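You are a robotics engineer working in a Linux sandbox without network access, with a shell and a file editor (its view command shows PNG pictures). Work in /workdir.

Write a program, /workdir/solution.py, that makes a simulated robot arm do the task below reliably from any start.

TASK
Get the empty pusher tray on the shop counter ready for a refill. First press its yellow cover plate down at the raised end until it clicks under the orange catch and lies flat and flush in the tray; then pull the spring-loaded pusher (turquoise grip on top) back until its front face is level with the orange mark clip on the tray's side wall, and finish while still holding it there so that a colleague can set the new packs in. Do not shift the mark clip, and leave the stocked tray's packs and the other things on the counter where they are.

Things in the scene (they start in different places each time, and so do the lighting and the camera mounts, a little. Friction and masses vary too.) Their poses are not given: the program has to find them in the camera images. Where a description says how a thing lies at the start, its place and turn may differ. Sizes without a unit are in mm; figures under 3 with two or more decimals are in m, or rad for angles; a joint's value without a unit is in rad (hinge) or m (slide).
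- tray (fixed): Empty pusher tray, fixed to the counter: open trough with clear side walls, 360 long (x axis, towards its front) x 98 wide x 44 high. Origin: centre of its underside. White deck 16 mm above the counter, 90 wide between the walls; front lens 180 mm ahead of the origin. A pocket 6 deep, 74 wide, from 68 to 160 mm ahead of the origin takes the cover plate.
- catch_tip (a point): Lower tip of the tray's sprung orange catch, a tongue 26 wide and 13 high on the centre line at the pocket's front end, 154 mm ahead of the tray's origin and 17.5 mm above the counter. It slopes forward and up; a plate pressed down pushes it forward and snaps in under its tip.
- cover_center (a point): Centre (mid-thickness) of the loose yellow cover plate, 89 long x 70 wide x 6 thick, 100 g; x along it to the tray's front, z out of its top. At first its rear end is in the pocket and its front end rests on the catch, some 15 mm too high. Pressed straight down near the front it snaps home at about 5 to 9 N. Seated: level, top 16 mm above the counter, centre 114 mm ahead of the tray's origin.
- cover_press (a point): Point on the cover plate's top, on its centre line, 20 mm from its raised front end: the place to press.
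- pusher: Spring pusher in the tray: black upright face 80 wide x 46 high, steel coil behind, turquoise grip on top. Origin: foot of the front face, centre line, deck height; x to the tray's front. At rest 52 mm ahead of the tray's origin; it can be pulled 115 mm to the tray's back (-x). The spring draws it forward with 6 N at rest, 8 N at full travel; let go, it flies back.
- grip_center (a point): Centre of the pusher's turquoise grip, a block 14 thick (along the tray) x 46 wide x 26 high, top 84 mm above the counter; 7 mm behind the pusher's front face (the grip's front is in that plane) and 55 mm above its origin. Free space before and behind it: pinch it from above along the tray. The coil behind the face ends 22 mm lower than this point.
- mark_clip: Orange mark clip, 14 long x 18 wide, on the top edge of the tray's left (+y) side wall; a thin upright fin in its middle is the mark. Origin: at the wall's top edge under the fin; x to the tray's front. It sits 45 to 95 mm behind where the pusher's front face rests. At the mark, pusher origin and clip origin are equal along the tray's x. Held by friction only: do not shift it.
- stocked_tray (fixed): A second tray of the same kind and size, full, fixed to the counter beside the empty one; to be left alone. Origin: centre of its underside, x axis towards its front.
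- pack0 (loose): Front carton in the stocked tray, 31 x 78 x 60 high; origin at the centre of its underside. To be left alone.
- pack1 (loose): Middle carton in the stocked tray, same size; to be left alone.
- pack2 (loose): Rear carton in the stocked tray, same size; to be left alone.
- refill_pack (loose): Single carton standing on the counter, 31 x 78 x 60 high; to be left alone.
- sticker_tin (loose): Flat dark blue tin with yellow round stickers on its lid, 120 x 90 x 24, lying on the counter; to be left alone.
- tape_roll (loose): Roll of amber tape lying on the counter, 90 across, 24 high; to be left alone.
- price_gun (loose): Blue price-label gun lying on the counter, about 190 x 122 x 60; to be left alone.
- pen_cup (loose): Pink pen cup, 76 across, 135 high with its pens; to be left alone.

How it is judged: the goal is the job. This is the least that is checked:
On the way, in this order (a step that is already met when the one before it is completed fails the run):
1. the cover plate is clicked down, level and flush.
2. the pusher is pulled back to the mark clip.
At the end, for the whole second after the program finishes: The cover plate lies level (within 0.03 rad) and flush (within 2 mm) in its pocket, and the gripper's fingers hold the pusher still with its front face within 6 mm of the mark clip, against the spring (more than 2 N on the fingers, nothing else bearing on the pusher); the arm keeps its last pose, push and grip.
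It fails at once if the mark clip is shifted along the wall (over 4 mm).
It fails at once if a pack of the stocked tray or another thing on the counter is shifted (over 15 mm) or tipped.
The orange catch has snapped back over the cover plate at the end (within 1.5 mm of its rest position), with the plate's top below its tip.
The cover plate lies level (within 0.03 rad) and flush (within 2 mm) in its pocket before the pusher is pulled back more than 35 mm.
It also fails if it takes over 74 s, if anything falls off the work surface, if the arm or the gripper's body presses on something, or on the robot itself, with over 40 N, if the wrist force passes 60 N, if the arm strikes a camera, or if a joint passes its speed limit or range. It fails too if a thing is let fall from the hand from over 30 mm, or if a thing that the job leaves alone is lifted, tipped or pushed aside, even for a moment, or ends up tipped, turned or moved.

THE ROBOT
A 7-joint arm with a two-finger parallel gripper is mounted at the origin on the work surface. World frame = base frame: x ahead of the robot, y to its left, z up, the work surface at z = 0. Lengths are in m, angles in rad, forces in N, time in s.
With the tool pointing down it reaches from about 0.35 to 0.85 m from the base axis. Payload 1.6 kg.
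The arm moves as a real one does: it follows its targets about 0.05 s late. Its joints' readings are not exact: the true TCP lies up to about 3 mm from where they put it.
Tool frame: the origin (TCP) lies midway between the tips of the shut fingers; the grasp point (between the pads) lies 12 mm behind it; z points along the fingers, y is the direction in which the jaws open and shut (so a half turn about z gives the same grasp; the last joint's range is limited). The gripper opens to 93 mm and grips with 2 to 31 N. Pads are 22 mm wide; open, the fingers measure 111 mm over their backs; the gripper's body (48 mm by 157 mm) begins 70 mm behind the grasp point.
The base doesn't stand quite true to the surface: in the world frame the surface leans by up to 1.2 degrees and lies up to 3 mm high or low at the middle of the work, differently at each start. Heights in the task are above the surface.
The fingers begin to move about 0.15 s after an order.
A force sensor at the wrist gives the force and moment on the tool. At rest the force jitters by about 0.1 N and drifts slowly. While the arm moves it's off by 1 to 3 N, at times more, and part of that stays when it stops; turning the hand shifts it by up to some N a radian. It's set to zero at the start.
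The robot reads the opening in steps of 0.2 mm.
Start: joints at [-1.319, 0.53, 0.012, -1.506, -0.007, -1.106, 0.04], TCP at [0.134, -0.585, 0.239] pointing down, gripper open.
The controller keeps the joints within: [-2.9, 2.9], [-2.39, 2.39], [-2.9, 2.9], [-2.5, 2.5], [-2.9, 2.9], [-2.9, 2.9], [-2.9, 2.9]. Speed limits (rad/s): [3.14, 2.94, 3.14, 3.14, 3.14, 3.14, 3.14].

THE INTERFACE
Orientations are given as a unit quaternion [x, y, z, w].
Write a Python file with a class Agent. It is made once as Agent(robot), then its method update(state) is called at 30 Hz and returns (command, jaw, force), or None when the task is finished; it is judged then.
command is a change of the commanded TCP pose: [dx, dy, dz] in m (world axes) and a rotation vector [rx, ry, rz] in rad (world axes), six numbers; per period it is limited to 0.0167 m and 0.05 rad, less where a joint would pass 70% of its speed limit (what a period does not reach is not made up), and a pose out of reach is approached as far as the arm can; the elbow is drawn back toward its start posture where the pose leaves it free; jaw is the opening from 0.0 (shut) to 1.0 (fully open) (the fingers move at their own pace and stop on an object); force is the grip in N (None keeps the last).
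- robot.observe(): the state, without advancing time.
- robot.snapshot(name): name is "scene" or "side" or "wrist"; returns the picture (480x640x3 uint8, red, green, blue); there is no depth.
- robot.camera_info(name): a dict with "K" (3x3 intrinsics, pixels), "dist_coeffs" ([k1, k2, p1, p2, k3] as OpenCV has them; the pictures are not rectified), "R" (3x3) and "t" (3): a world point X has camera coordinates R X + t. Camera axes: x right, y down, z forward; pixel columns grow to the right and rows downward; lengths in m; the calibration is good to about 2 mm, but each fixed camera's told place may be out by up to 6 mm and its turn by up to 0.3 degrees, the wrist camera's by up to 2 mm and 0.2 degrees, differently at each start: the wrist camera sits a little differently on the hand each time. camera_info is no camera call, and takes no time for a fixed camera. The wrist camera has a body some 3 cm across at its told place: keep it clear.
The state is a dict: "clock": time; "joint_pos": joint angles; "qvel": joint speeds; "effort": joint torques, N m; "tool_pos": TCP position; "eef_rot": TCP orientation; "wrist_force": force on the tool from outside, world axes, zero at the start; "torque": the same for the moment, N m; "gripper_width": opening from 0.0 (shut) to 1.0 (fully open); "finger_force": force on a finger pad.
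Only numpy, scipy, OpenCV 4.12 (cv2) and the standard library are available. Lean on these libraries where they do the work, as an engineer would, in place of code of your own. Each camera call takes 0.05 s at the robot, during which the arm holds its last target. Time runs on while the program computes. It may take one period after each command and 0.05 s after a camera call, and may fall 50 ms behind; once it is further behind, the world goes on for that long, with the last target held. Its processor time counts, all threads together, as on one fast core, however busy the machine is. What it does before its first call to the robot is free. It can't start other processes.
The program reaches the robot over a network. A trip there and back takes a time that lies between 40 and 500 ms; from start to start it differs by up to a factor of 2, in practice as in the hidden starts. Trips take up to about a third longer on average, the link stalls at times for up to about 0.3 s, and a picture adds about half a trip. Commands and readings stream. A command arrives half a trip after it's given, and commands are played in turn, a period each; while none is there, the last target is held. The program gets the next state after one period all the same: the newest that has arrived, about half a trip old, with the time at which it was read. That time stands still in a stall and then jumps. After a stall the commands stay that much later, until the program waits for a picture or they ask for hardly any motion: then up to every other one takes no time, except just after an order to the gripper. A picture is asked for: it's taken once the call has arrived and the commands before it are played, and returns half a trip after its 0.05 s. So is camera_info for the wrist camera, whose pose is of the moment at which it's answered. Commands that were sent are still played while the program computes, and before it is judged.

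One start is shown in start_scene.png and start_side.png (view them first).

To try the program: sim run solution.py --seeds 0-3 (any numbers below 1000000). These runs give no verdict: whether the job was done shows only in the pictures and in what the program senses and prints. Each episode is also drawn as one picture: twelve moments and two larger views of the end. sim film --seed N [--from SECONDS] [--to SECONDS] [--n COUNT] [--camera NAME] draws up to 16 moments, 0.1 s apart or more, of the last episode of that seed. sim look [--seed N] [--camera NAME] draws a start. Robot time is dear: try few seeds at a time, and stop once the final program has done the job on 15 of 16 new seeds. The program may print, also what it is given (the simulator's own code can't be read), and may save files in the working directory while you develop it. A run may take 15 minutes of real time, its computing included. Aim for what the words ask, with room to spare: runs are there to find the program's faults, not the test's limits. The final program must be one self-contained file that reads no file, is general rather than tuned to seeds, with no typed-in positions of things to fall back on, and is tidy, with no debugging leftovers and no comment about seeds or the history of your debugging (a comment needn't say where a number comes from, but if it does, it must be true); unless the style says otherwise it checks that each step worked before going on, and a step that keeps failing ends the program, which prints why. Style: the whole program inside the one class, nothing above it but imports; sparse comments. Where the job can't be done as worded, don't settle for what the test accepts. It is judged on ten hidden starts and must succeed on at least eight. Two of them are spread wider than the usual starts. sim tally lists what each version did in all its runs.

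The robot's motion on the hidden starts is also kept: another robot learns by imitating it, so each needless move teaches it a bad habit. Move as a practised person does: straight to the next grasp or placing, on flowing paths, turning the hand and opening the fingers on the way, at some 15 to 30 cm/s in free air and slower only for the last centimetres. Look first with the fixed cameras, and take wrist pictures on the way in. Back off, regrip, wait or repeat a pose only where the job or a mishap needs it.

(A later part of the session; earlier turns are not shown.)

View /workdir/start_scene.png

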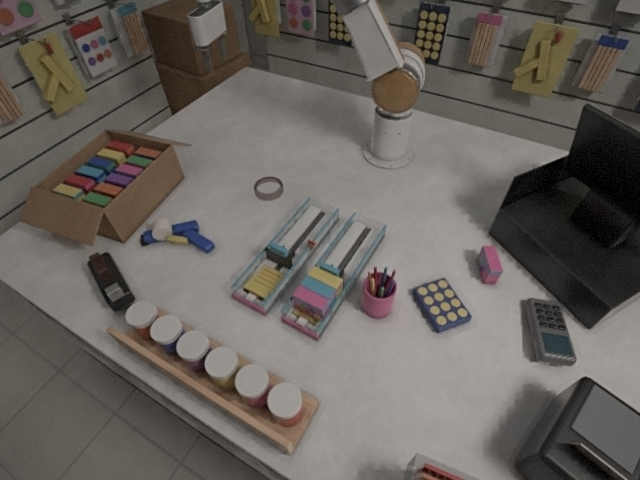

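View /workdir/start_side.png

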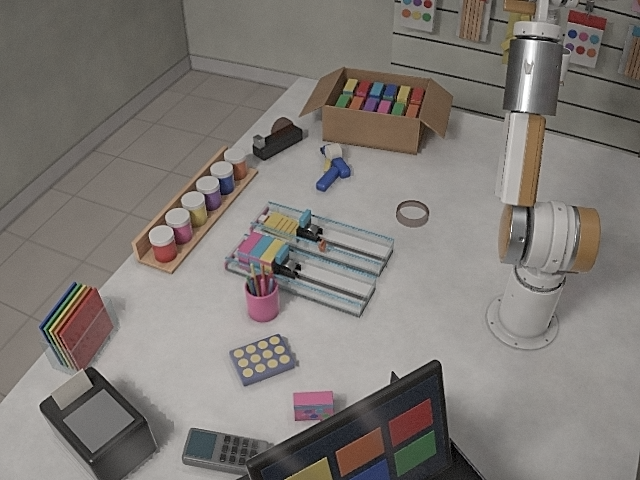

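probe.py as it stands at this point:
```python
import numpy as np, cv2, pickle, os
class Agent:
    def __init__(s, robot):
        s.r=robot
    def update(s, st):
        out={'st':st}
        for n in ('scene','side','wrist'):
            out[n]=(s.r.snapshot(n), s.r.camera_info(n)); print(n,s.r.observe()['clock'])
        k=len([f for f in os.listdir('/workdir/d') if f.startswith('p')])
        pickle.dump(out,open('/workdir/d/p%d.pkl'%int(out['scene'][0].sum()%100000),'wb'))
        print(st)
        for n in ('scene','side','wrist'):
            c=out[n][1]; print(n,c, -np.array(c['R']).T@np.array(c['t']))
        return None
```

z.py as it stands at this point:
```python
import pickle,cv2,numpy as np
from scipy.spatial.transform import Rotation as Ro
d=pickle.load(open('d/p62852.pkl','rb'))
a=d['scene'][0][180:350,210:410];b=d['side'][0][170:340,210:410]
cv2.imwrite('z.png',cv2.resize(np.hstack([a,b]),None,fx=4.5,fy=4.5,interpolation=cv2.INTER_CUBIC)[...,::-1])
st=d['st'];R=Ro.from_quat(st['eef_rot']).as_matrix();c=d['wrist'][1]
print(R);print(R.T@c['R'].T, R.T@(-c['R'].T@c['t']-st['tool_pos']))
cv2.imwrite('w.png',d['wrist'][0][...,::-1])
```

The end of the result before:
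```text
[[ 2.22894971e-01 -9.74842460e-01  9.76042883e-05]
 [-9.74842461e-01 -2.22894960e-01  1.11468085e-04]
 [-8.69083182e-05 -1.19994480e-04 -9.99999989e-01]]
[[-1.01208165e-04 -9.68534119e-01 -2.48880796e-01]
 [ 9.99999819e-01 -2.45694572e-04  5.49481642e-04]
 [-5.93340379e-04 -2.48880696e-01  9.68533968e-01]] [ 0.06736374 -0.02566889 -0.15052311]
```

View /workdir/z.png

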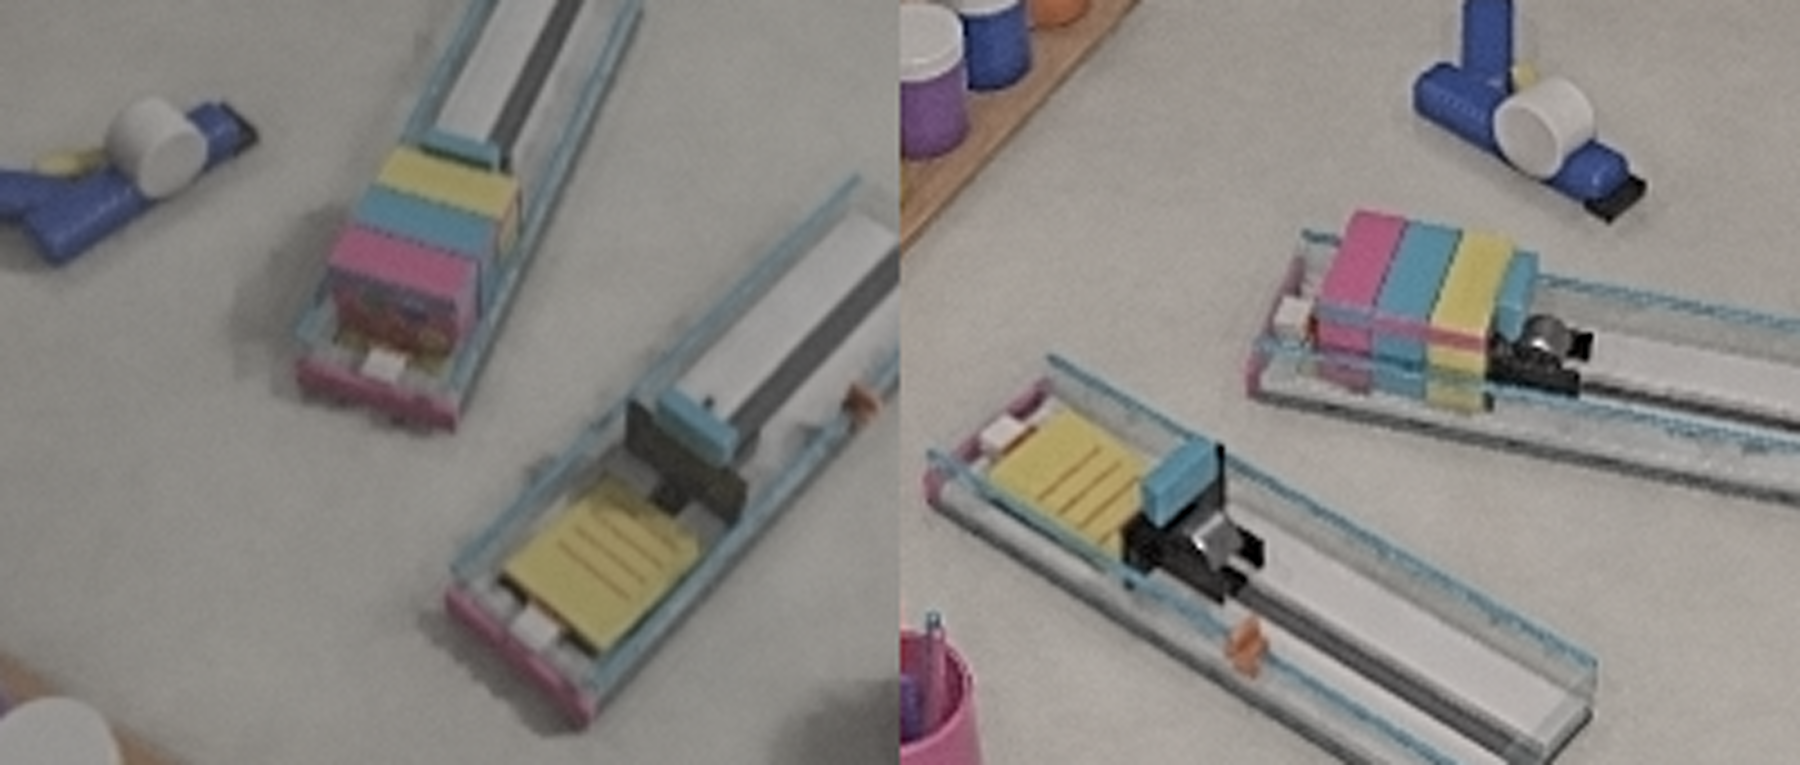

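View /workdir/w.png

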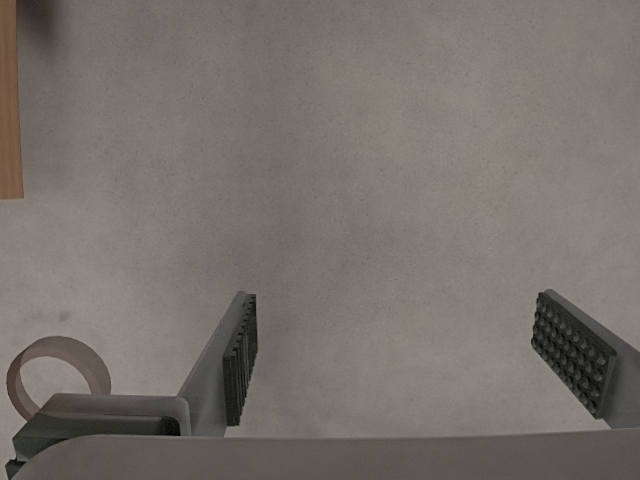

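```bash
cd /workdir; cat > probe.py <<'E'
import numpy as np, pickle
class Agent:
    def __init__(s, robot):
        s.r=robot
    def update(s, st):
        out={'st':st}
        for n in ('scene','side'):
            out[n]=(s.r.snapshot(n), s.r.camera_info(n))
        k=int(out['scene'][0].sum()%100000)
        pickle.dump(out,open('/workdir/d/p%d.pkl'%k,'wb'))
        print(k,s.r.observe()['clock'])
        return None
E
sim run probe.py --seeds 1-15 | grep -v -e peaks -e printed | paste - -
cat > z.py <<'E'
import pickle,cv2,numpy as np,glob
fs=sorted(glob.glob('d/p*.pkl'));T=[]
for f in fs:
    d=pickle.load(open(f,'rb'))
    T.append(np.hstack([d['scene'][0][150:370,170:430],d['side'][0][140:360,180:440]]))
while len(T)%3:T.append(T[0]*0)
cv2.imwrite('z.png',np.vstack([np.hstack(T[i:i+3]) for i in range(0,len(T),3)])[...,::-1])
E
python3 z.py
```

View /workdir/z.png

```text
seed 1: ran (2.03 s)	    40800 0.625
seed 2: ran (2.14 s)	    81933 0.7083
seed 3: ran (1.84 s)	    92234 0.4667
seed 4: ran (1.87 s)	    94203 0.5
seed 5: ran (2.01 s)	    46739 0.6
seed 6: ran (1.95 s)	    85203 0.5583
seed 7: ran (2.23 s)	    31668 0.7833
seed 8: ran (1.87 s)	    84109 0.4917
seed 9: ran (2.19 s)	    48011 0.725
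seed 10: ran (1.96 s)	    86930 0.5583
seed 11: ran (2.22 s)	    46474 0.7833
seed 12: ran (2.02 s)	    35571 0.6167
seed 13: ran (2.26 s)	    66956 0.825
seed 14: ran (2.04 s)	    97876 0.6333
seed 15: ran (2.04 s)	    97472 0.625
15 run
```

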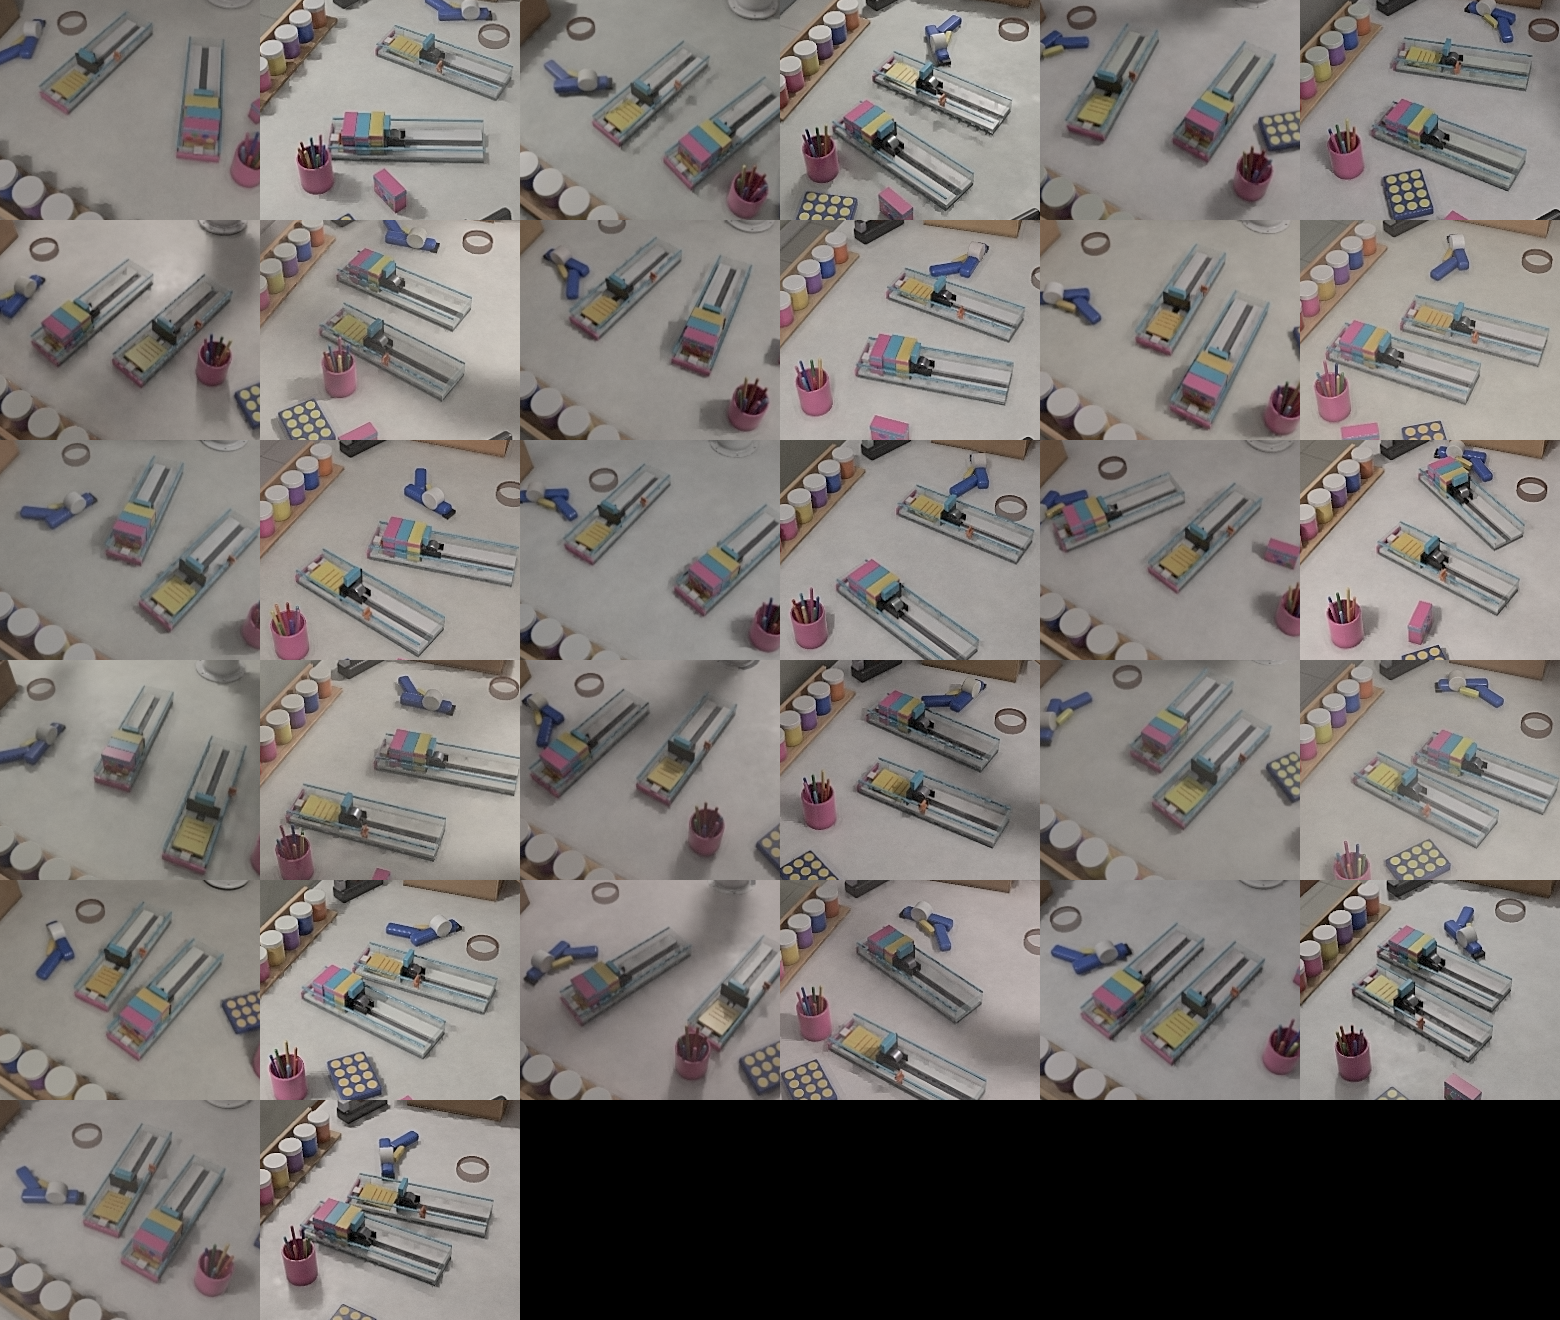

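```bash
cd /workdir; cat > coarse.py <<'E'
import cv2
import numpy as np
from scipy.ndimage import map_coordinates
from scipy.optimize import minimize
from scipy.spatial.transform import Rotation
class V:
    @staticmethod
    def project(cam, pts):
        p = pts @ cam["R"].T + cam["t"]
        xy = p[..., :2] / np.maximum(p[..., 2:], 1e-3)
        k1, k2, p1, p2, k3 = cam["dist_coeffs"]
        x,y=xy[...,0],xy[...,1]
        r2 = np.minimum(x*x+y*y,1.3)
        g = 1 + r2 * (k1 + r2 * (k2 + r2 * k3))
        xy=np.stack([x*g+2*p1*x*y+p2*(r2+2*x*x), y*g+p1*(r2+2*y*y)+2*p2*x*y],-1)
        return xy * np.diag(cam["K"])[:2] + cam["K"][:2, 2]
    @staticmethod
    def on_plane(cam, px, z):
        xy = cv2.undistortPoints(np.reshape(px, (-1, 1, 2)).astype(float), cam["K"], cam["dist_coeffs"])[:, 0]
        rays = np.c_[xy, np.ones(len(xy))] @ cam["R"]
        eye = -cam["R"].T @ cam["t"]
        return eye + rays * ((z - eye[2]) / rays[:, 2:])
    @staticmethod
    def sample(im, px):
        return map_coordinates(im, [px[..., 1], px[..., 0]], order=1)
    @staticmethod
    def colours(img):
        f = cv2.GaussianBlur(img.astype(np.float32), (0, 0), 0.8)
        s = f[::8, ::8].reshape(-1, 3)+1
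        f /= np.median(s / s.mean(1, keepdims=True), axis=0)
        r, g, b = cv2.split(f)
        grey = (r + g + b) / 3
        n = grey + 15
        return dict(grey=grey/np.median(s), yellow=(np.minimum(r, g) - b - 0.5*abs(r-g)) / n, cyan=(np.minimum(g, b) - r) / n,
                    pink=(r-g-np.maximum(g-b,0)*2) / n, orange=np.minimum(r - g, 2*(g - b)) / n,
                    dark=1 - grey / (cv2.blur(grey, (31, 31))+1))
    @staticmethod
    def patch(xs, ys, zs):
        return np.stack(np.meshgrid(xs, ys, zs), -1).reshape(-1, 3) / 1000
    def find_tray(self, views):
        L=np.linspace
        plate = self.patch(L(76, 150, 6), L(-28, 28, 5), 0)
        plate[:, 2] = 0.016 + (plate[:, 0] - 0.069) * 0.17
        parts = [("yellow", 0.25, 3, plate),
                 ("cyan", 0.25, 1, self.patch([42, 48], L(-18, 18, 5), 82)),
                 ("cyan", 0.12, 1, self.patch(L(-170, 170, 14), [-47, 47], 44)),
                 ("pink", 0.25, 0.5, self.patch(181, L(-40, 40, 6), 14)),
                 ("dark", 0.25, 1, self.patch(L(-160, -20, 10), 0, 16)),
                 ("dark", 0.35, 1, self.patch(51, L(-32, 32, 5), [40, 52]))]
        maps = [self.colours(img) for img, _ in views]
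        layers = [[cv2.GaussianBlur(np.clip(m[c] / full, 0, 1), (0, 0), 1.2) for c, full, _, _ in parts] for m in maps]
        def score(poses):
            x, y, a = np.atleast_2d(poses).T[:, :, None]
            total = 0
            for i, (_, _, w, p) in enumerate(parts):
                X = np.stack([x + np.cos(a) * p[:, 0] - np.sin(a) * p[:, 1], y + np.sin(a) * p[:, 0] + np.cos(a) * p[:, 1], 0 * x + p[:, 2]], -1)
                for (_, cam), layer in zip(views, layers):
                    total += w * self.sample(layer[i], self.project(cam, X)).mean(1)
            return total / len(views) / sum(p[2] for p in parts)
        guesses = []
        yaws = np.radians(np.arange(-180, 180, 4))
        for (_, cam), m in zip(views, maps):
            _, _, stats, mids = cv2.connectedComponentsWithStats((m["yellow"] > 0.12).astype(np.uint8))
            mids = mids[1:][stats[1:, 4] > 100]
            for p in self.on_plane(cam, mids, 0.023) if len(mids) else []:
                if 0.3 < np.hypot(*p[:2]) < 0.95:
                    guesses.append(np.c_[p[0] - 0.114 * np.cos(yaws), p[1] - 0.114 * np.sin(yaws), yaws])
        s=[score(g) for g in guesses]; self.dbg=np.round(sorted([k.max() for k in s])[::-1][:5],2)
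        guesses = np.vstack(guesses)
        best = guesses[np.argmax(np.concatenate(s))]
        fit = minimize(lambda p: -score(p)[0], best, method="Nelder-Mead", options=dict(initial_simplex=np.vstack([best, best + np.diag([0.006, 0.006, 0.04])]), xatol=5e-4, fatol=1e-3))
        return fit.x, -fit.fun
E
cat > t.py <<'E'
from coarse import *
import pickle,glob,time
for f in sorted(glob.glob('d/p*.pkl')):
    d=pickle.load(open(f,'rb'));v=V();t=time.process_time()
    p,s=v.find_tray([d['scene'],d['side']]);t=time.process_time()-t;g=v.dbg
    print(f,p.round(3),round(s,2),g,round(t,2),*[((v.find_tray([d[n]])[0]-p)*1000).round() for n in('scene','side')])
E
python3 t.py
```

```text
d/p31668.pkl [ 0.472 -0.183 -0.119] 0.72 [0.7  0.66 0.35 0.34 0.33] 0.23 [-1. -1. -3.] [1. 1. 3.]
d/p35571.pkl [ 0.515 -0.053 -0.135] 0.7 [0.69 0.46 0.35 0.34 0.33] 0.19 [-1. -0. -6.] [-240.  528. 1455.]
d/p40800.pkl [ 0.541 -0.174  0.181] 0.77 [0.71 0.69 0.32 0.3  0.3 ] 0.22 [ 8.  2. -1.] [-5.  0. 11.]
d/p46474.pkl [ 0.494  0.095 -0.198] 0.68 [0.67 0.59 0.32 0.32 0.31] 0.18 [-1. -2.  5.] [-2.  3.  3.]
d/p46739.pkl [ 0.487 -0.146 -0.102] 0.7 [0.67 0.66 0.31 0.3  0.28] 0.19 [ 3. -3. 12.] [-6.  7. 19.]
d/p48011.pkl [ 0.457 -0.029  0.099] 0.63 [0.62 0.61 0.27 0.26 0.25] 0.16 [ 2. -4. 15.] [-3. 11. 29.]
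d/p62852.pkl [ 0.514  0.181 -0.2  ] 0.8 [0.8  0.72 0.32 0.27 0.26] 0.14 [ 0. -3.  5.] [-2.  4.  6.]
d/p66956.pkl [ 0.47  -0.155 -0.098] 0.76 [0.73 0.7  0.32 0.31 0.3 ] 0.21 [ 4. -0. -2.] [-4.  2. 11.]
d/p81933.pkl [ 0.496  0.046 -0.176] 0.8 [0.77 0.69 0.34 0.34 0.3 ] 0.18 [-2. -2.  4.] [ 2.  1. -0.]
d/p84109.pkl [0.534 0.179 0.126] 0.69 [0.65 0.62 0.25 0.21 0.2 ] 0.11 [  8.   4. -10.] [-6. -4. -9.]
d/p85203.pkl [ 0.448  0.05  -0.043] 0.77 [0.74 0.73 0.31 0.29 0.26] 0.17 [1. 1. 1.] [-1. -1. -9.]
d/p86930.pkl [ 0.527  0.099 -0.146] 0.73 [0.72 0.7  0.29 0.28 0.25] 0.2 [ 3. -2.  6.] [-7.  5. 14.]
d/p92234.pkl [ 0.482 -0.091  0.018] 0.73 [0.68 0.63 0.3  0.29 0.28] 0.18 [5. 2. 3.] [ -4.  -2. -10.]
d/p94203.pkl [ 0.434  0.218 -0.155] 0.63 [0.61 0.32 0.29 0.26 0.25] 0.2 [ 111. -463. 1522.] [-3.  4.  0.]
d/p97472.pkl [ 0.549  0.093 -0.188] 0.74 [0.72 0.71 0.33 0.32 0.31] 0.23 [ 4. -1.  2.] [-8.  3.  5.]
d/p97876.pkl [ 0.497 -0.061  0.153] 0.73 [0.71 0.68 0.32 0.29 0.26] 0.16 [ 0.  2. -5.] [  1.  -4. -13.]
```

```bash
cd /workdir; (cat coarse.py; cat <<'E'
import pickle
class Agent(V):
    def __init__(s,r):
        s.r=r; s.g=s.run(); s.log=[]; s.pics=[]
    def update(s,st):
        s.st=st
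        c=next(s.g,None)
        s.log.append((st,s.p.copy(),s.jaw))
        if c is None: pickle.dump((s.log,s.pics,s.pose),open('/workdir/d/e.pkl','wb'))
        return c
    def W(s,*p):
        return Rotation.from_euler('z',s.pose[2]).apply(p)+[*s.pose[:2],0]
    def go(s,p,T,dy=0,lin=False):
        n=int(T*30);p0=s.p.copy();u0=0
        for i in range(1,n+1):
            t=i/n;u=t if lin else t*t*(3-2*t)
            q=p0+(p-p0)*u;d=q-s.p;s.p=q
            yield [*d,0,0,dy*(u-u0)],s.jaw,25
            u0=u
    def pic(s):
        a=s.r.observe();im=s.r.snapshot('wrist');b=s.r.observe();c=s.r.camera_info('wrist');s.pics.append((im,c,a,b,s.r.observe()))
    def run(s):
        s.p=s.st['tool_pos'].copy();s.jaw=0
        s.pose,_=s.find_tray([(s.r.snapshot(n),s.r.camera_info(n)) for n in('scene','side')])
        s.pic()
        R=Rotation.from_quat(s.st['eef_rot']).as_matrix()
        yield from s.go(s.W(.11,0,.14),3.6,s.pose[2]+np.pi/2-np.arctan2(R[1,0],R[0,0]))
        s.pic()
        yield from s.go(s.W(.135,0,.045),1)
        s.pic()
        f0=s.r.observe()['wrist_force'][2]
        while s.st['wrist_force'][2]-f0<13 and s.p[2]>0.004:
            yield from s.go(s.p-[0,0,.0002],.04,lin=True)
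        yield from s.go(s.p,.5)
        yield from s.go(s.W(.12,0,.11),1)
        s.pic();s.jaw=.5
        yield from s.go(s.W(.045,0,.105),1)
        s.pic()
        yield from s.go(s.W(.045,0,.062),1)
        s.pic();s.jaw=0
        yield from s.go(s.p,1.2)
        s.pic()
        yield from s.go(s.W(-.025,0,.062),1.5)
        s.pic()
        yield from s.go(s.p,.5)
E
) > ex.py; sim run ex.py --seeds 0
cat > z.py <<'E'
import pickle,cv2,numpy as np
from scipy.spatial.transform import Rotation as Ro
np.set_printoptions(suppress=True,precision=1,linewidth=200)
log,pics,pose=pickle.load(open('d/e.pkl','rb'))
T=[p[0] for p in pics[1:]];T=T[:4]+T[5:]
cv2.imwrite('z.png',np.vstack([np.hstack(T[:3]),np.hstack(T[3:])])[...,::-1])
for im,c,a,b,st in pics:
    R=Ro.from_quat(st['eef_rot']).as_matrix()
    print(a['clock'],b['clock'],st['clock'],1e3*(b['tool_pos']-st['tool_pos']),1e3*Ro.from_matrix(R.T@c['R'].T).as_rotvec(),1e3*R.T@(-c['R'].T@c['t']-st['tool_pos']))
for st,p,j in log[::4]: print('%.2f'%st['clock'],p*1e3,st['tool_pos']*1e3,st['wrist_force'],j,'%.1f %.1f'%(st['gripper_width']*93,st['finger_force']),st['joint_pos'])
E
python3 z.py
```

View /workdir/z.png

```text
seed 0: ran (24.15 s, 0.1 s of it while the program computed)
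  peaks (forces smoothed over 0.04 s; joint_speed as a share of its limit): {'wrist_N': 26.91, 'joint_speed': 0.21}
seed 0 drawn, picture: /workdir/pics/film_17_0.png
1 run
0.825 1.2417 1.4833 [ 0. -0.  0.] [-198.  -197.1 1561.9] [  67.4  -25.7 -150.5]
5.075 5.5167 5.7917 [-0.1 -0.3 -0.1] [-198.  -197.  1561.9] [  67.3  -25.7 -150.5]
6.7833 7.2167 7.4667 [-0.2 -0.6 -0.9] [-198.  -197.1 1562. ] [  67.3  -25.7 -150.5]
13.9 14.35 14.6 [0.2 0.  0.6] [-198.  -197.1 1561.9] [  67.3  -25.7 -150.5]
15.6083 16.0333 16.2917 [-0.1 -0.   0.2] [-198.  -197.1 1561.9] [  67.3  -25.7 -150.5]
17.2917 17.8 18.05 [-0.1 -0.  -0.3] [-198.  -197.1 1561.9] [  67.4  -25.7 -150.5]
19.2417 19.6667 19.925 [-0.  0. -0.] [-198.  -197.1 1561.9] [  67.4  -25.7 -150.5]
21.4167 21.8583 22.1 [-0.  0. -0.] [-198.  -197.1 1561.9] [  67.4  -25.7 -150.5]
0.00 [ 133.9 -584.7  238.5] [ 133.8 -584.9  238.5] [0. 0. 0.] 0 92.9 0.0 [-1.3  0.5  0.  -1.5 -0.  -1.1  0. ]
1.62 [ 136.8 -580.2  237.9] [ 133.8 -584.9  238.5] [-0.  -0.2  0. ] 0 92.9 0.0 [-1.3  0.5  0.  -1.5 -0.  -1.1  0. ]
1.75 [ 143.4 -570.2  236.6] [ 133.8 -584.9  238.5] [ 0.2 -0.  -0.1] 0 92.9 0.0 [-1.3  0.5  0.  -1.5 -0.  -1.1  0. ]
1.88 [ 153.3 -555.1  234.6] [ 134.2 -584.5  238.7] [-0.2 -0.3  0. ] 0 92.9 0.0 [-1.3  0.5  0.  -1.5 -0.  -1.1  0. ]
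2.02 [ 166.2 -535.3  231.9] [ 139.  -576.3  237.2] [-0.6 -0.1 -0.1] 0 65.3 0.0 [-1.3  0.5  0.  -1.5 -0.  -1.1  0. ]
2.15 [ 181.9 -511.4  228.8] [ 147.9 -563.   235.7] [-0.9  0.7 -0.5] 0 26.1 0.0 [-1.3  0.5  0.  -1.6 -0.  -1.1 -0. ]
2.27 [ 200.1 -483.7  225.1] [ 157.4 -548.9  234.1] [-1.   0.2  0.5] 0 2.7 0.0 [-1.3  0.5  0.  -1.6 -0.  -1.1 -0. ]
2.41 [ 220.4 -452.7  221. ] [ 172.3 -525.9  231. ] [-0.3 -0.1 -0.4] 0 0.5 0.0 [-1.2  0.5  0.  -1.7 -0.  -1.  -0.1]
2.54 [ 242.6 -418.8  216.5] [ 189.  -500.3  227.8] [-2.3 -0.3  0.1] 0 0.5 0.0 [-1.2  0.4  0.1 -1.7 -0.  -1.  -0.1]
2.68 [ 266.3 -382.6  211.7] [ 209.3 -469.2  223.8] [-1.5 -0.2 -0.9] 0 0.5 0.0 [-1.2  0.4  0.1 -1.8 -0.  -1.  -0.2]
2.81 [ 291.3 -344.4  206.7] [ 229.1 -438.8  219.9] [-1.3 -0.3 -0.6] 0 0.5 0.0 [-1.1  0.4  0.1 -1.8 -0.  -0.9 -0.2]
2.94 [ 317.2 -304.8  201.4] [ 251.8 -403.9  215.4] [-0.9  0.3 -0.2] 0 0.5 0.0 [-1.1  0.3  0.1 -1.9 -0.  -0.9 -0.2]
3.08 [ 343.8 -264.2  196.1] [ 275.2 -367.9  210.8] [-2.   0.7  0.6] 0 0.5 0.0 [-1.   0.3  0.1 -2.  -0.1 -0.9 -0.3]
3.22 [ 370.8 -223.   190.6] [ 301.3 -328.3  205.5] [-2.8 -1.7  0.7] 0 0.5 0.0 [-0.9  0.3  0.2 -2.  -0.1 -0.9 -0.3]
3.35 [ 397.9 -181.6  185.1] [ 327.6 -287.8  200.2] [-3.  -2.3  0.1] 0 0.5 0.0 [-0.8  0.3  0.2 -2.  -0.1 -0.8 -0.3]
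3.48 [ 424.7 -140.7  179.7] [ 354.4 -246.9  194.9] [-2.7 -0.1 -0.7] 0 0.5 0.0 [-0.8  0.3  0.2 -2.1 -0.1 -0.8 -0.3]
3.59 [ 451.1 -100.5  174.4] [ 376.4 -213.3  191. ] [-3.2 -0.9 -0.2] 0 0.5 0.0 [-0.7  0.3  0.3 -2.1 -0.1 -0.8 -0.4]
3.74 [476.6 -61.5 169.3] [ 406.1 -166.6  184.6] [-3.5 -2.3 -0.3] 0 0.5 0.0 [-0.6  0.3  0.3 -2.1 -0.1 -0.8 -0.4]
3.88 [501.  -24.3 164.3] [ 434.  -123.2  178.6] [-2.1 -2.4 -0.3] 0 0.5 0.0 [-0.5  0.3  0.3 -2.1 -0.1 -0.8 -0.4]
4.02 [523.9  10.8 159.7] [460.4 -83.5 173.3] [-3.5 -1.3  0.5] 0 0.5 0.0 [-0.4  0.3  0.4 -2.  -0.2 -0.8 -0.4]
4.13 [545.2  43.3 155.4] [482.4 -49.9 168.8] [-2.9 -5.  -0.4] 0 0.5 0.0 [-0.4  0.4  0.4 -2.  -0.2 -0.8 -0.5]
4.28 [564.5  72.7 151.5] [507.9 -11.  163.5] [-2.6 -3.2  0.7] 0 0.5 0.0 [-0.3  0.4  0.4 -2.  -0.2 -0.8 -0.5]
4.42 [581.4  98.6 148.1] [531.6  25.4 158.6] [-3.7 -2.9  0.1] 0 0.5 0.0 [-0.2  0.5  0.4 -1.9 -0.3 -0.8 -0.5]
4.55 [595.8 120.5 145.2] [552.2  56.7 154.4] [-1.8 -2.6 -1. ] 0 0.5 0.0 [-0.2  0.5  0.4 -1.8 -0.3 -0.9 -0.6]
4.68 [607.3 138.  142.9] [570.5  84.7 150.6] [-2.8 -5.4  0.4] 0 0.5 0.0 [-0.1  0.5  0.5 -1.8 -0.3 -0.9 -0.6]
4.81 [615.5 150.6 141.2] [585.6 107.7 147.5] [-2.4 -4.6 -0.3] 0 0.5 0.0 [-0.1  0.6  0.5 -1.7 -0.3 -0.9 -0.7]
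4.94 [620.3 157.9 140.2] [599.  128.3 144.7] [-1.7 -4.   0.3] 0 0.5 0.0 [-0.1  0.6  0.5 -1.7 -0.3 -0.9 -0.7]
5.08 [621.5 159.6 139.7] [609.3 145.2 142.6] [-2.1 -4.6 -0.8] 0 0.5 0.0 [-0.   0.6  0.5 -1.6 -0.3 -0.9 -0.8]
5.92 [623.2 159.2 133. ] [621.4 159.5 140.2] [-1.9 -4.3 -0.1] 0 0.5 0.0 [ 0.   0.7  0.4 -1.6 -0.3 -1.  -0.8]
6.06 [626.7 158.5 119.5] [621.4 159.5 140.2] [-2.  -4.3 -0.2] 0 0.5 0.0 [ 0.   0.7  0.4 -1.6 -0.3 -1.  -0.8]
6.19 [631.2 157.6 101.9] [621.8 159.6 138.7] [-2.1 -4.5  0.3] 0 0.5 0.0 [ 0.   0.7  0.4 -1.6 -0.3 -1.  -0.8]
6.33 [636.1 156.6  83.1] [625.2 158.  128.8] [-2.5 -4.6  1.1] 0 0.5 0.0 [ 0.   0.7  0.4 -1.6 -0.3 -0.9 -0.8]
6.45 [640.6 155.7  65.5] [628.3 157.9 112.4] [-2.2 -3.9 -0.1] 0 0.5 0.0 [ 0.1  0.7  0.4 -1.6 -0.3 -0.9 -0.9]
6.59 [644.1 155.   52. ] [633.1 157.   91.8] [-2.3 -4.6 -0.4] 0 0.5 0.0 [ 0.1  0.7  0.3 -1.6 -0.3 -0.9 -0.9]
6.72 [645.8 154.7  45.3] [637.9 156.   73.1] [-1.5 -4.4  0.2] 0 0.5 0.0 [ 0.1  0.8  0.3 -1.6 -0.3 -0.9 -0.9]
7.53 [645.9 154.6  44.4] [646.2 155.1  45.9] [-1.8 -4.4 -0.4] 0 0.5 0.0 [ 0.1  0.8  0.3 -1.5 -0.3 -0.8 -0.9]
7.67 [645.9 154.6  43.6] [646.2 154.9  45.9] [-1.7 -4.3 -0.6] 0 0.5 0.0 [ 0.1  0.8  0.3 -1.5 -0.3 -0.8 -0.9]
7.80 [645.9 154.6  42.8] [646.  155.1  45.8] [-1.6 -3.8 -0.3] 0 0.5 0.0 [ 0.1  0.8  0.3 -1.5 -0.3 -0.8 -0.9]
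7.92 [645.9 154.6  42. ] [646.1 154.   45.1] [-1.7 -4.1  0. ] 0 0.5 0.0 [ 0.1  0.8  0.3 -1.5 -0.3 -0.8 -0.9]
8.06 [645.9 154.6  41.2] [646.  154.2  43.7] [-1.6 -4.1 -0.2] 0 0.5 0.0 [ 0.1  0.8  0.2 -1.5 -0.3 -0.8 -0.9]
8.19 [645.9 154.6  40.4] [645.8 154.6  42.5] [-1.8 -4.1  0.1] 0 0.5 0.0 [ 0.1  0.8  0.2 -1.5 -0.2 -0.8 -0.9]
8.33 [645.9 154.6  39.6] [645.8 154.6  41.7] [-2.  -4.7  0.3] 0 0.5 0.0 [ 0.1  0.8  0.2 -1.5 -0.2 -0.8 -0.9]
8.44 [645.9 154.6  38.8] [645.8 154.6  41. ] [-2.3 -4.4  0.2] 0 0.5 0.0 [ 0.1  0.8  0.2 -1.5 -0.2 -0.8 -0.9]
8.60 [645.9 154.6  38. ] [645.8 154.6  40.1] [-1.9 -4.4  0. ] 0 0.5 0.0 [ 0.1  0.8  0.2 -1.5 -0.2 -0.8 -0.9]
8.73 [645.9 154.6  37.2] [645.8 154.6  39.2] [-1.7 -4.3  0.2] 0 0.5 0.0 [ 0.1  0.8  0.2 -1.5 -0.2 -0.8 -0.9]
8.86 [645.9 154.6  36.4] [645.8 154.6  38.5] [-2.  -4.3 -0.1] 0 0.5 0.0 [ 0.2  0.8  0.2 -1.5 -0.2 -0.8 -1. ]
9.00 [645.9 154.6  35.6] [645.8 154.6  37.6] [-2.1 -4.5  0.2] 0 0.5 0.0 [ 0.2  0.8  0.2 -1.5 -0.2 -0.8 -1. ]
9.12 [645.9 154.6  34.8] [645.8 154.6  36.9] [-2.2 -4.4  0.2] 0 0.5 0.0 [ 0.2  0.8  0.2 -1.5 -0.2 -0.8 -1. ]
9.26 [645.9 154.6  34. ] [645.8 154.6  36.1] [-2.2 -4.5  0.3] 0 0.5 0.0 [ 0.2  0.8  0.2 -1.5 -0.2 -0.8 -1. ]
9.40 [645.9 154.6  33.2] [645.8 154.6  35.2] [-2.  -4.4  0.1] 0 0.5 0.0 [ 0.2  0.8  0.2 -1.5 -0.2 -0.8 -1. ]
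9.53 [645.9 154.6  32.4] [645.8 154.6  34.4] [-1.7 -4.5 -0.2] 0 0.5 0.0 [ 0.2  0.8  0.2 -1.5 -0.2 -0.8 -1. ]
9.66 [645.9 154.6  31.6] [645.8 154.6  33.7] [-2.  -4.7  0. ] 0 0.5 0.0 [ 0.2  0.9  0.1 -1.5 -0.2 -0.8 -1. ]
9.79 [645.9 154.6  30.8] [645.8 154.7  33.1] [-2.1 -4.5 -0. ] 0 0.5 0.0 [ 0.2  0.9  0.1 -1.5 -0.2 -0.8 -1. ]
9.93 [645.9 154.6  30. ] [645.9 154.6  32.3] [-1.8 -4.6  0.2] 0 0.5 0.0 [ 0.2  0.9  0.1 -1.5 -0.1 -0.8 -1. ]
10.06 [645.9 154.6  29.2] [645.8 154.6  31.4] [-1.9 -4.2  0.3] 0 0.5 0.0 [ 0.2  0.9  0.1 -1.5 -0.1 -0.8 -1. ]
10.18 [645.9 154.6  28.4] [645.8 154.6  30.7] [-1.8 -4.3  0.2] 0 0.5 0.0 [ 0.2  0.9  0.1 -1.5 -0.1 -0.8 -1. ]
10.32 [645.9 154.6  27.6] [645.8 154.6  29.8] [-1.9 -4.4  0.3] 0 0.5 0.0 [ 0.2  0.9  0.1 -1.5 -0.1 -0.8 -1. ]
10.47 [645.9 154.6  26.8] [645.8 154.6  29. ] [-1.7 -4.1  0.1] 0 0.5 0.0 [ 0.2  0.9  0.1 -1.5 -0.1 -0.8 -1. ]
10.60 [645.9 154.6  26. ] [645.9 154.6  28.3] [-2.3 -4.2  2.8] 0 0.5 1.3 [ 0.2  0.9  0.1 -1.5 -0.1 -0.8 -1. ]
10.73 [645.9 154.6  25.2] [645.9 154.6  28. ] [-3.9 -4.4  5.9] 0 0.5 3.0 [ 0.2  0.9  0.1 -1.5 -0.1 -0.8 -1. ]
10.87 [645.9 154.6  24.4] [646.  154.6  27.4] [-4.  -4.3  6.3] 0 0.5 3.1 [ 0.2  0.9  0.1 -1.5 -0.1 -0.8 -1. ]
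11.00 [645.9 154.6  23.6] [646.1 154.6  26.6] [-3.6 -4.2  6. ] 0 0.5 3.2 [ 0.2  0.9  0.1 -1.5 -0.1 -0.8 -1. ]
11.12 [645.9 154.6  22.8] [646.2 154.6  26. ] [-4.  -4.6  6.1] 0 0.5 3.2 [ 0.2  0.9  0.1 -1.5 -0.1 -0.8 -1. ]
11.26 [645.9 154.6  22. ] [646.3 154.6  25.2] [-4.  -4.7  6.3] 0 0.5 3.3 [ 0.2  0.9  0.1 -1.5 -0.1 -0.8 -1. ]
11.40 [645.9 154.6  21.2] [646.4 154.6  24.4] [-4.  -4.5  6.5] 0 0.5 3.4 [ 0.2  0.9  0.1 -1.5 -0.1 -0.8 -1. ]
11.53 [645.9 154.6  20.4] [646.5 154.6  23.1] [-1.5 -4.4  1.4] 0 0.5 0.8 [ 0.2  0.9  0.1 -1.5 -0.1 -0.8 -1. ]
11.66 [645.9 154.6  19.6] [646.5 154.6  22. ] [-0.8 -4.3  2. ] 0 0.5 0.9 [ 0.2  0.9  0.1 -1.5 -0.1 -0.8 -1. ]
11.78 [645.9 154.6  18.8] [646.5 154.6  21.3] [-0.  -4.3  1.8] 0 0.5 0.9 [ 0.2  0.9  0.1 -1.5 -0.1 -0.8 -1. ]
11.93 [645.9 154.6  18. ] [646.3 154.6  20.4] [-0.  -4.4  2. ] 0 0.5 1.0 [ 0.2  0.9  0.1 -1.5 -0.1 -0.8 -1. ]
12.05 [645.9 154.6  17.2] [645.7 154.7  19.4] [-2.  -4.3 -0.2] 0 0.5 0.0 [ 0.2  0.9  0.1 -1.5 -0.1 -0.8 -1. ]
12.20 [645.9 154.6  16.4] [645.4 154.7  18.8] [-2.7 -4.   5.9] 0 0.5 2.9 [ 0.2  0.9  0.1 -1.5 -0.1 -0.8 -1. ]
12.33 [645.9 154.6  15.6] [645.5 154.7  18.7] [-4.8 -3.9 11.5] 0 0.5 5.7 [ 0.2  0.9  0.1 -1.5 -0.1 -0.8 -1. ]
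12.45 [645.9 154.6  15.4] [645.5 154.7  18.7] [-6.7 -4.  15.9] 0 0.5 7.9 [ 0.2  0.9  0.1 -1.5 -0.1 -0.8 -1. ]
12.57 [645.9 154.6  15.4] [645.5 154.7  18.6] [-8.5 -4.  21. ] 0 0.5 10.4 [ 0.2  0.9  0.1 -1.5 -0.1 -0.8 -1. ]
12.73 [645.9 154.6  15.4] [645.5 154.7  18.6] [-10.7  -4.1  25.9] 0 0.5 13.0 [ 0.2  0.9  0.1 -1.5 -0.1 -0.8 -1. ]
12.85 [645.9 154.6  15.4] [645.5 154.7  18.6] [-10.1  -4.1  24.5] 0 0.5 12.2 [ 0.2  0.9  0.1 -1.5 -0.1 -0.8 -1. ]
13.00 [645.2 154.8  20. ] [645.5 154.7  18.6] [-10.2  -4.1  24.7] 0 0.5 12.4 [ 0.2  0.9  0.1 -1.5 -0.1 -0.8 -1.1]
13.13 [643.3 155.2  32. ] [645.5 154.7  18.6] [-10.3  -4.1  24.9] 0 0.5 12.4 [ 0.2  0.9  0.1 -1.5 -0.1 -0.8 -1.1]
13.27 [640.7 155.7  48.7] [645.5 154.7  18.7] [-8.4 -4.1 21.1] 0 0.5 10.6 [ 0.2  0.9  0.1 -1.5 -0.1 -0.8 -1.1]
13.38 [637.8 156.3  67.4] [644.8 154.9  20.3] [-1.6 -4.2 -1. ] 0 0.5 0.0 [ 0.2  0.9  0.1 -1.5 -0.1 -0.8 -1.1]
13.52 [635.  156.9  85.5] [641.8 155.1  32. ] [-2.5 -3.4 -0.5] 0 0.5 0.0 [ 0.2  0.9  0.1 -1.5 -0.1 -0.8 -1.1]
13.66 [632.7 157.3 100.2] [640.2 155.8  53.2] [-2.1 -4.4 -0.2] 0 0.5 0.0 [ 0.2  0.8  0.1 -1.5 -0.1 -0.8 -1.1]
13.80 [631.4 157.6 108.8] [637.3 156.6  74.2] [-2.3 -5.1  0.6] 0 0.5 0.0 [ 0.2  0.8  0.1 -1.5 -0.1 -0.9 -1.1]
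14.63 [630.3 157.8 109.9] [630.9 157.5 109.5] [-2.  -4.6 -0.1] 0.5 0.5 0.0 [ 0.2  0.7  0.1 -1.5 -0.  -0.9 -1.1]
14.77 [623.6 159.2 109.5] [630.9 157.5 109.5] [-1.9 -4.5 -0.1] 0.5 0.5 0.0 [ 0.2  0.7  0.1 -1.5 -0.  -0.9 -1.1]
14.90 [612.1 161.5 108.7] [630.9 157.5 109.5] [-2.1 -4.6 -0.1] 0.5 0.5 0.0 [ 0.2  0.7  0.1 -1.5 -0.  -0.9 -1.1]
15.04 [598.1 164.3 107.7] [627.8 158.3 108.7] [-2.  -4.5 -0.1] 0.5 5.2 0.0 [ 0.3  0.7  0.  -1.5 -0.  -0.9 -1.1]
15.17 [583.6 167.3 106.8] [618.6 159.8 108.3] [-2.3 -4.  -0. ] 0.5 37.0 0.0 [ 0.3  0.7  0.  -1.5 -0.  -0.9 -1.1]
15.31 [570.6 169.9 105.9] [604.5 162.9 108.3] [-2.3 -4.4 -0.5] 0.5 46.0 0.0 [ 0.3  0.7  0.  -1.6 -0.  -0.9 -1. ]
15.43 [561.3 171.8 105.2] [590.6 165.8 107.7] [-1.6 -4.5 -0.3] 0.5 46.5 0.0 [ 0.3  0.7  0.  -1.6 -0.  -0.8 -1. ]
15.56 [557.7 172.5 105. ] [577.3 168.6 106.9] [-1.8 -5.  -0.1] 0.5 46.5 0.0 [ 0.3  0.7  0.  -1.6 -0.  -0.8 -1. ]
16.39 [557.7 172.5 102.9] [557.5 172.6 105. ] [-2.3 -4.2  0. ] 0.5 46.5 0.0 [ 0.3  0.7  0.  -1.7 -0.  -0.8 -1. ]
16.52 [557.7 172.5  97.5] [557.6 172.5 105. ] [-2.2 -4.   0. ] 0.5 46.5 0.0 [ 0.3  0.7  0.  -1.7 -0.  -0.8 -1. ]
16.65 [557.7 172.5  89.9] [557.6 172.4 105. ] [-2.1 -4.  -0. ] 0.5 46.5 0.0 [ 0.3  0.7  0.  -1.7 -0.  -0.8 -1. ]
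16.78 [557.7 172.5  81.4] [558.4 172.5 103.8] [-2.2 -4.2 -0.1] 0.5 46.5 0.0 [ 0.3  0.7  0.  -1.7 -0.  -0.8 -1. ]
16.90 [557.7 172.5  73.1] [559.  172.2  99.3] [-1.2 -4.4  0.2] 0.5 46.5 0.0 [ 0.3  0.7  0.  -1.7 -0.  -0.8 -1. ]
17.05 [557.7 172.5  66.5] [558.  172.1  90. ] [-1.7 -4.4  0.5] 0.5 46.5 0.0 [ 0.3  0.7  0.  -1.7 -0.  -0.8 -1. ]
17.19 [557.7 172.5  62.5] [557.7 172.3  80.6] [-1.8 -4.3 -0.2] 0.5 46.5 0.0 [ 0.3  0.7  0.  -1.7 -0.  -0.7 -1. ]
18.08 [557.7 172.5  62. ] [557.6 172.4  62. ] [-2.1 -4.3 -0.5] 0 46.5 0.0 [ 0.3  0.7  0.  -1.7 -0.  -0.7 -1. ]
18.22 [557.7 172.5  62. ] [557.6 172.4  62. ] [-2.  -4.3 -0.3] 0 46.5 0.0 [ 0.3  0.7  0.  -1.7 -0.  -0.7 -1. ]
18.35 [557.7 172.5  62. ] [557.6 172.4  62. ] [-2.1 -4.3 -0.4] 0 46.5 0.0 [ 0.3  0.7  0.  -1.7 -0.  -0.7 -1. ]
18.48 [557.7 172.5  62. ] [557.5 172.5  62. ] [-2.  -4.3 -0.3] 0 43.0 0.0 [ 0.3  0.7  0.  -1.7 -0.  -0.7 -1. ]
18.61 [557.7 172.5  62. ] [559.3 172.   62.3] [ 3.2 -4.  -8.1] 0 13.9 25.0 [ 0.3  0.7 -0.  -1.7 -0.  -0.7 -1. ]
18.75 [557.7 172.5  62. ] [559.3 172.1  62.3] [ 4.2 -5.3 -7.5] 0 13.9 25.0 [ 0.3  0.7 -0.  -1.7  0.  -0.7 -1. ]
18.87 [557.7 172.5  62. ] [559.3 172.1  62.3] [ 3.9 -5.2 -7. ] 0 13.9 25.0 [ 0.3  0.7 -0.  -1.7  0.  -0.7 -1. ]
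19.01 [557.7 172.5  62. ] [559.3 172.1  62.3] [ 3.9 -5.2 -7.3] 0 13.9 25.0 [ 0.3  0.7 -0.  -1.7  0.  -0.7 -1. ]
19.15 [557.7 172.5  62. ] [559.3 172.1  62.3] [ 4.1 -5.2 -7.1] 0 13.9 25.0 [ 0.3  0.7 -0.  -1.7  0.  -0.7 -1. ]
19.94 [557.3 172.6  62. ] [559.3 172.1  62.3] [ 3.9 -5.1 -7. ] 0 13.9 25.0 [ 0.3  0.7 -0.  -1.7  0.  -0.7 -1. ]
20.08 [554.4 173.2  62. ] [559.3 172.1  62.3] [ 3.8 -5.2 -7. ] 0 13.9 25.0 [ 0.3  0.7 -0.  -1.7  0.  -0.7 -1. ]
20.23 [549.  174.3  62. ] [559.3 172.1  62.3] [ 4.1 -5.4 -7.3] 0 13.9 25.0 [ 0.3  0.7 -0.  -1.7  0.  -0.7 -1. ]
20.36 [541.9 175.7  62. ] [558.9 172.2  62.3] [ 4.2 -6.2 -4.4] 0 13.9 25.0 [ 0.3  0.7 -0.  -1.7  0.  -0.7 -1. ]
20.49 [533.5 177.4  62. ] [555.6 172.8  62.3] [ 4.7 -6.1 -4.8] 0 13.9 25.0 [ 0.3  0.7 -0.  -1.7  0.  -0.7 -1. ]
20.60 [524.5 179.2  62. ] [550.6 173.8  62.3] [ 5.4 -6.2 -5. ] 0 13.9 25.0 [ 0.4  0.7 -0.  -1.7  0.  -0.7 -1. ]
20.75 [515.5 181.1  62. ] [542.2 175.5  62.3] [ 4.5 -6.4 -5.4] 0 13.9 25.0 [ 0.4  0.7 -0.  -1.8  0.  -0.7 -1. ]
20.89 [506.9 182.8  62. ] [533.  177.3  62.4] [ 5.2 -7.1 -5.8] 0 13.9 25.0 [ 0.4  0.7 -0.  -1.8  0.  -0.7 -1. ]
21.02 [499.4 184.3  62. ] [524.4 179.   62.4] [ 5.1 -6.6 -5.6] 0 13.9 25.0 [ 0.4  0.7 -0.  -1.8  0.  -0.7 -1. ]
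21.14 [493.6 185.5  62. ] [516.  180.6  62.4] [ 5.4 -6.5 -5.6] 0 13.9 25.0 [ 0.4  0.7 -0.  -1.8  0.  -0.6 -1. ]
21.28 [490.  186.2  62. ] [507.1 182.4  62.5] [ 5.3 -6.3 -5.8] 0 13.9 25.0 [ 0.4  0.7 -0.  -1.8  0.  -0.6 -1. ]
21.42 [489.1 186.4  62. ] [500.1 183.8  62.5] [ 5.5 -6.8 -5.6] 0 13.9 25.0 [ 0.4  0.7 -0.  -1.9  0.  -0.6 -1. ]
22.23 [489.1 186.4  62. ] [491.7 185.4  62.5] [ 5.  -7.1 -5.9] 0 13.9 25.0 [ 0.4  0.7 -0.  -1.9  0.  -0.6 -1. ]
22.37 [489.1 186.4  62. ] [491.7 185.4  62.5] [ 5.1 -7.  -5.8] 0 13.9 25.0 [ 0.4  0.7 -0.  -1.9  0.  -0.6 -1. ]
22.49 [489.1 186.4  62. ] [491.7 185.4  62.6] [ 5.2 -6.9 -6.4] 0 13.9 25.0 [ 0.4  0.7 -0.  -1.9  0.  -0.6 -1. ]
```

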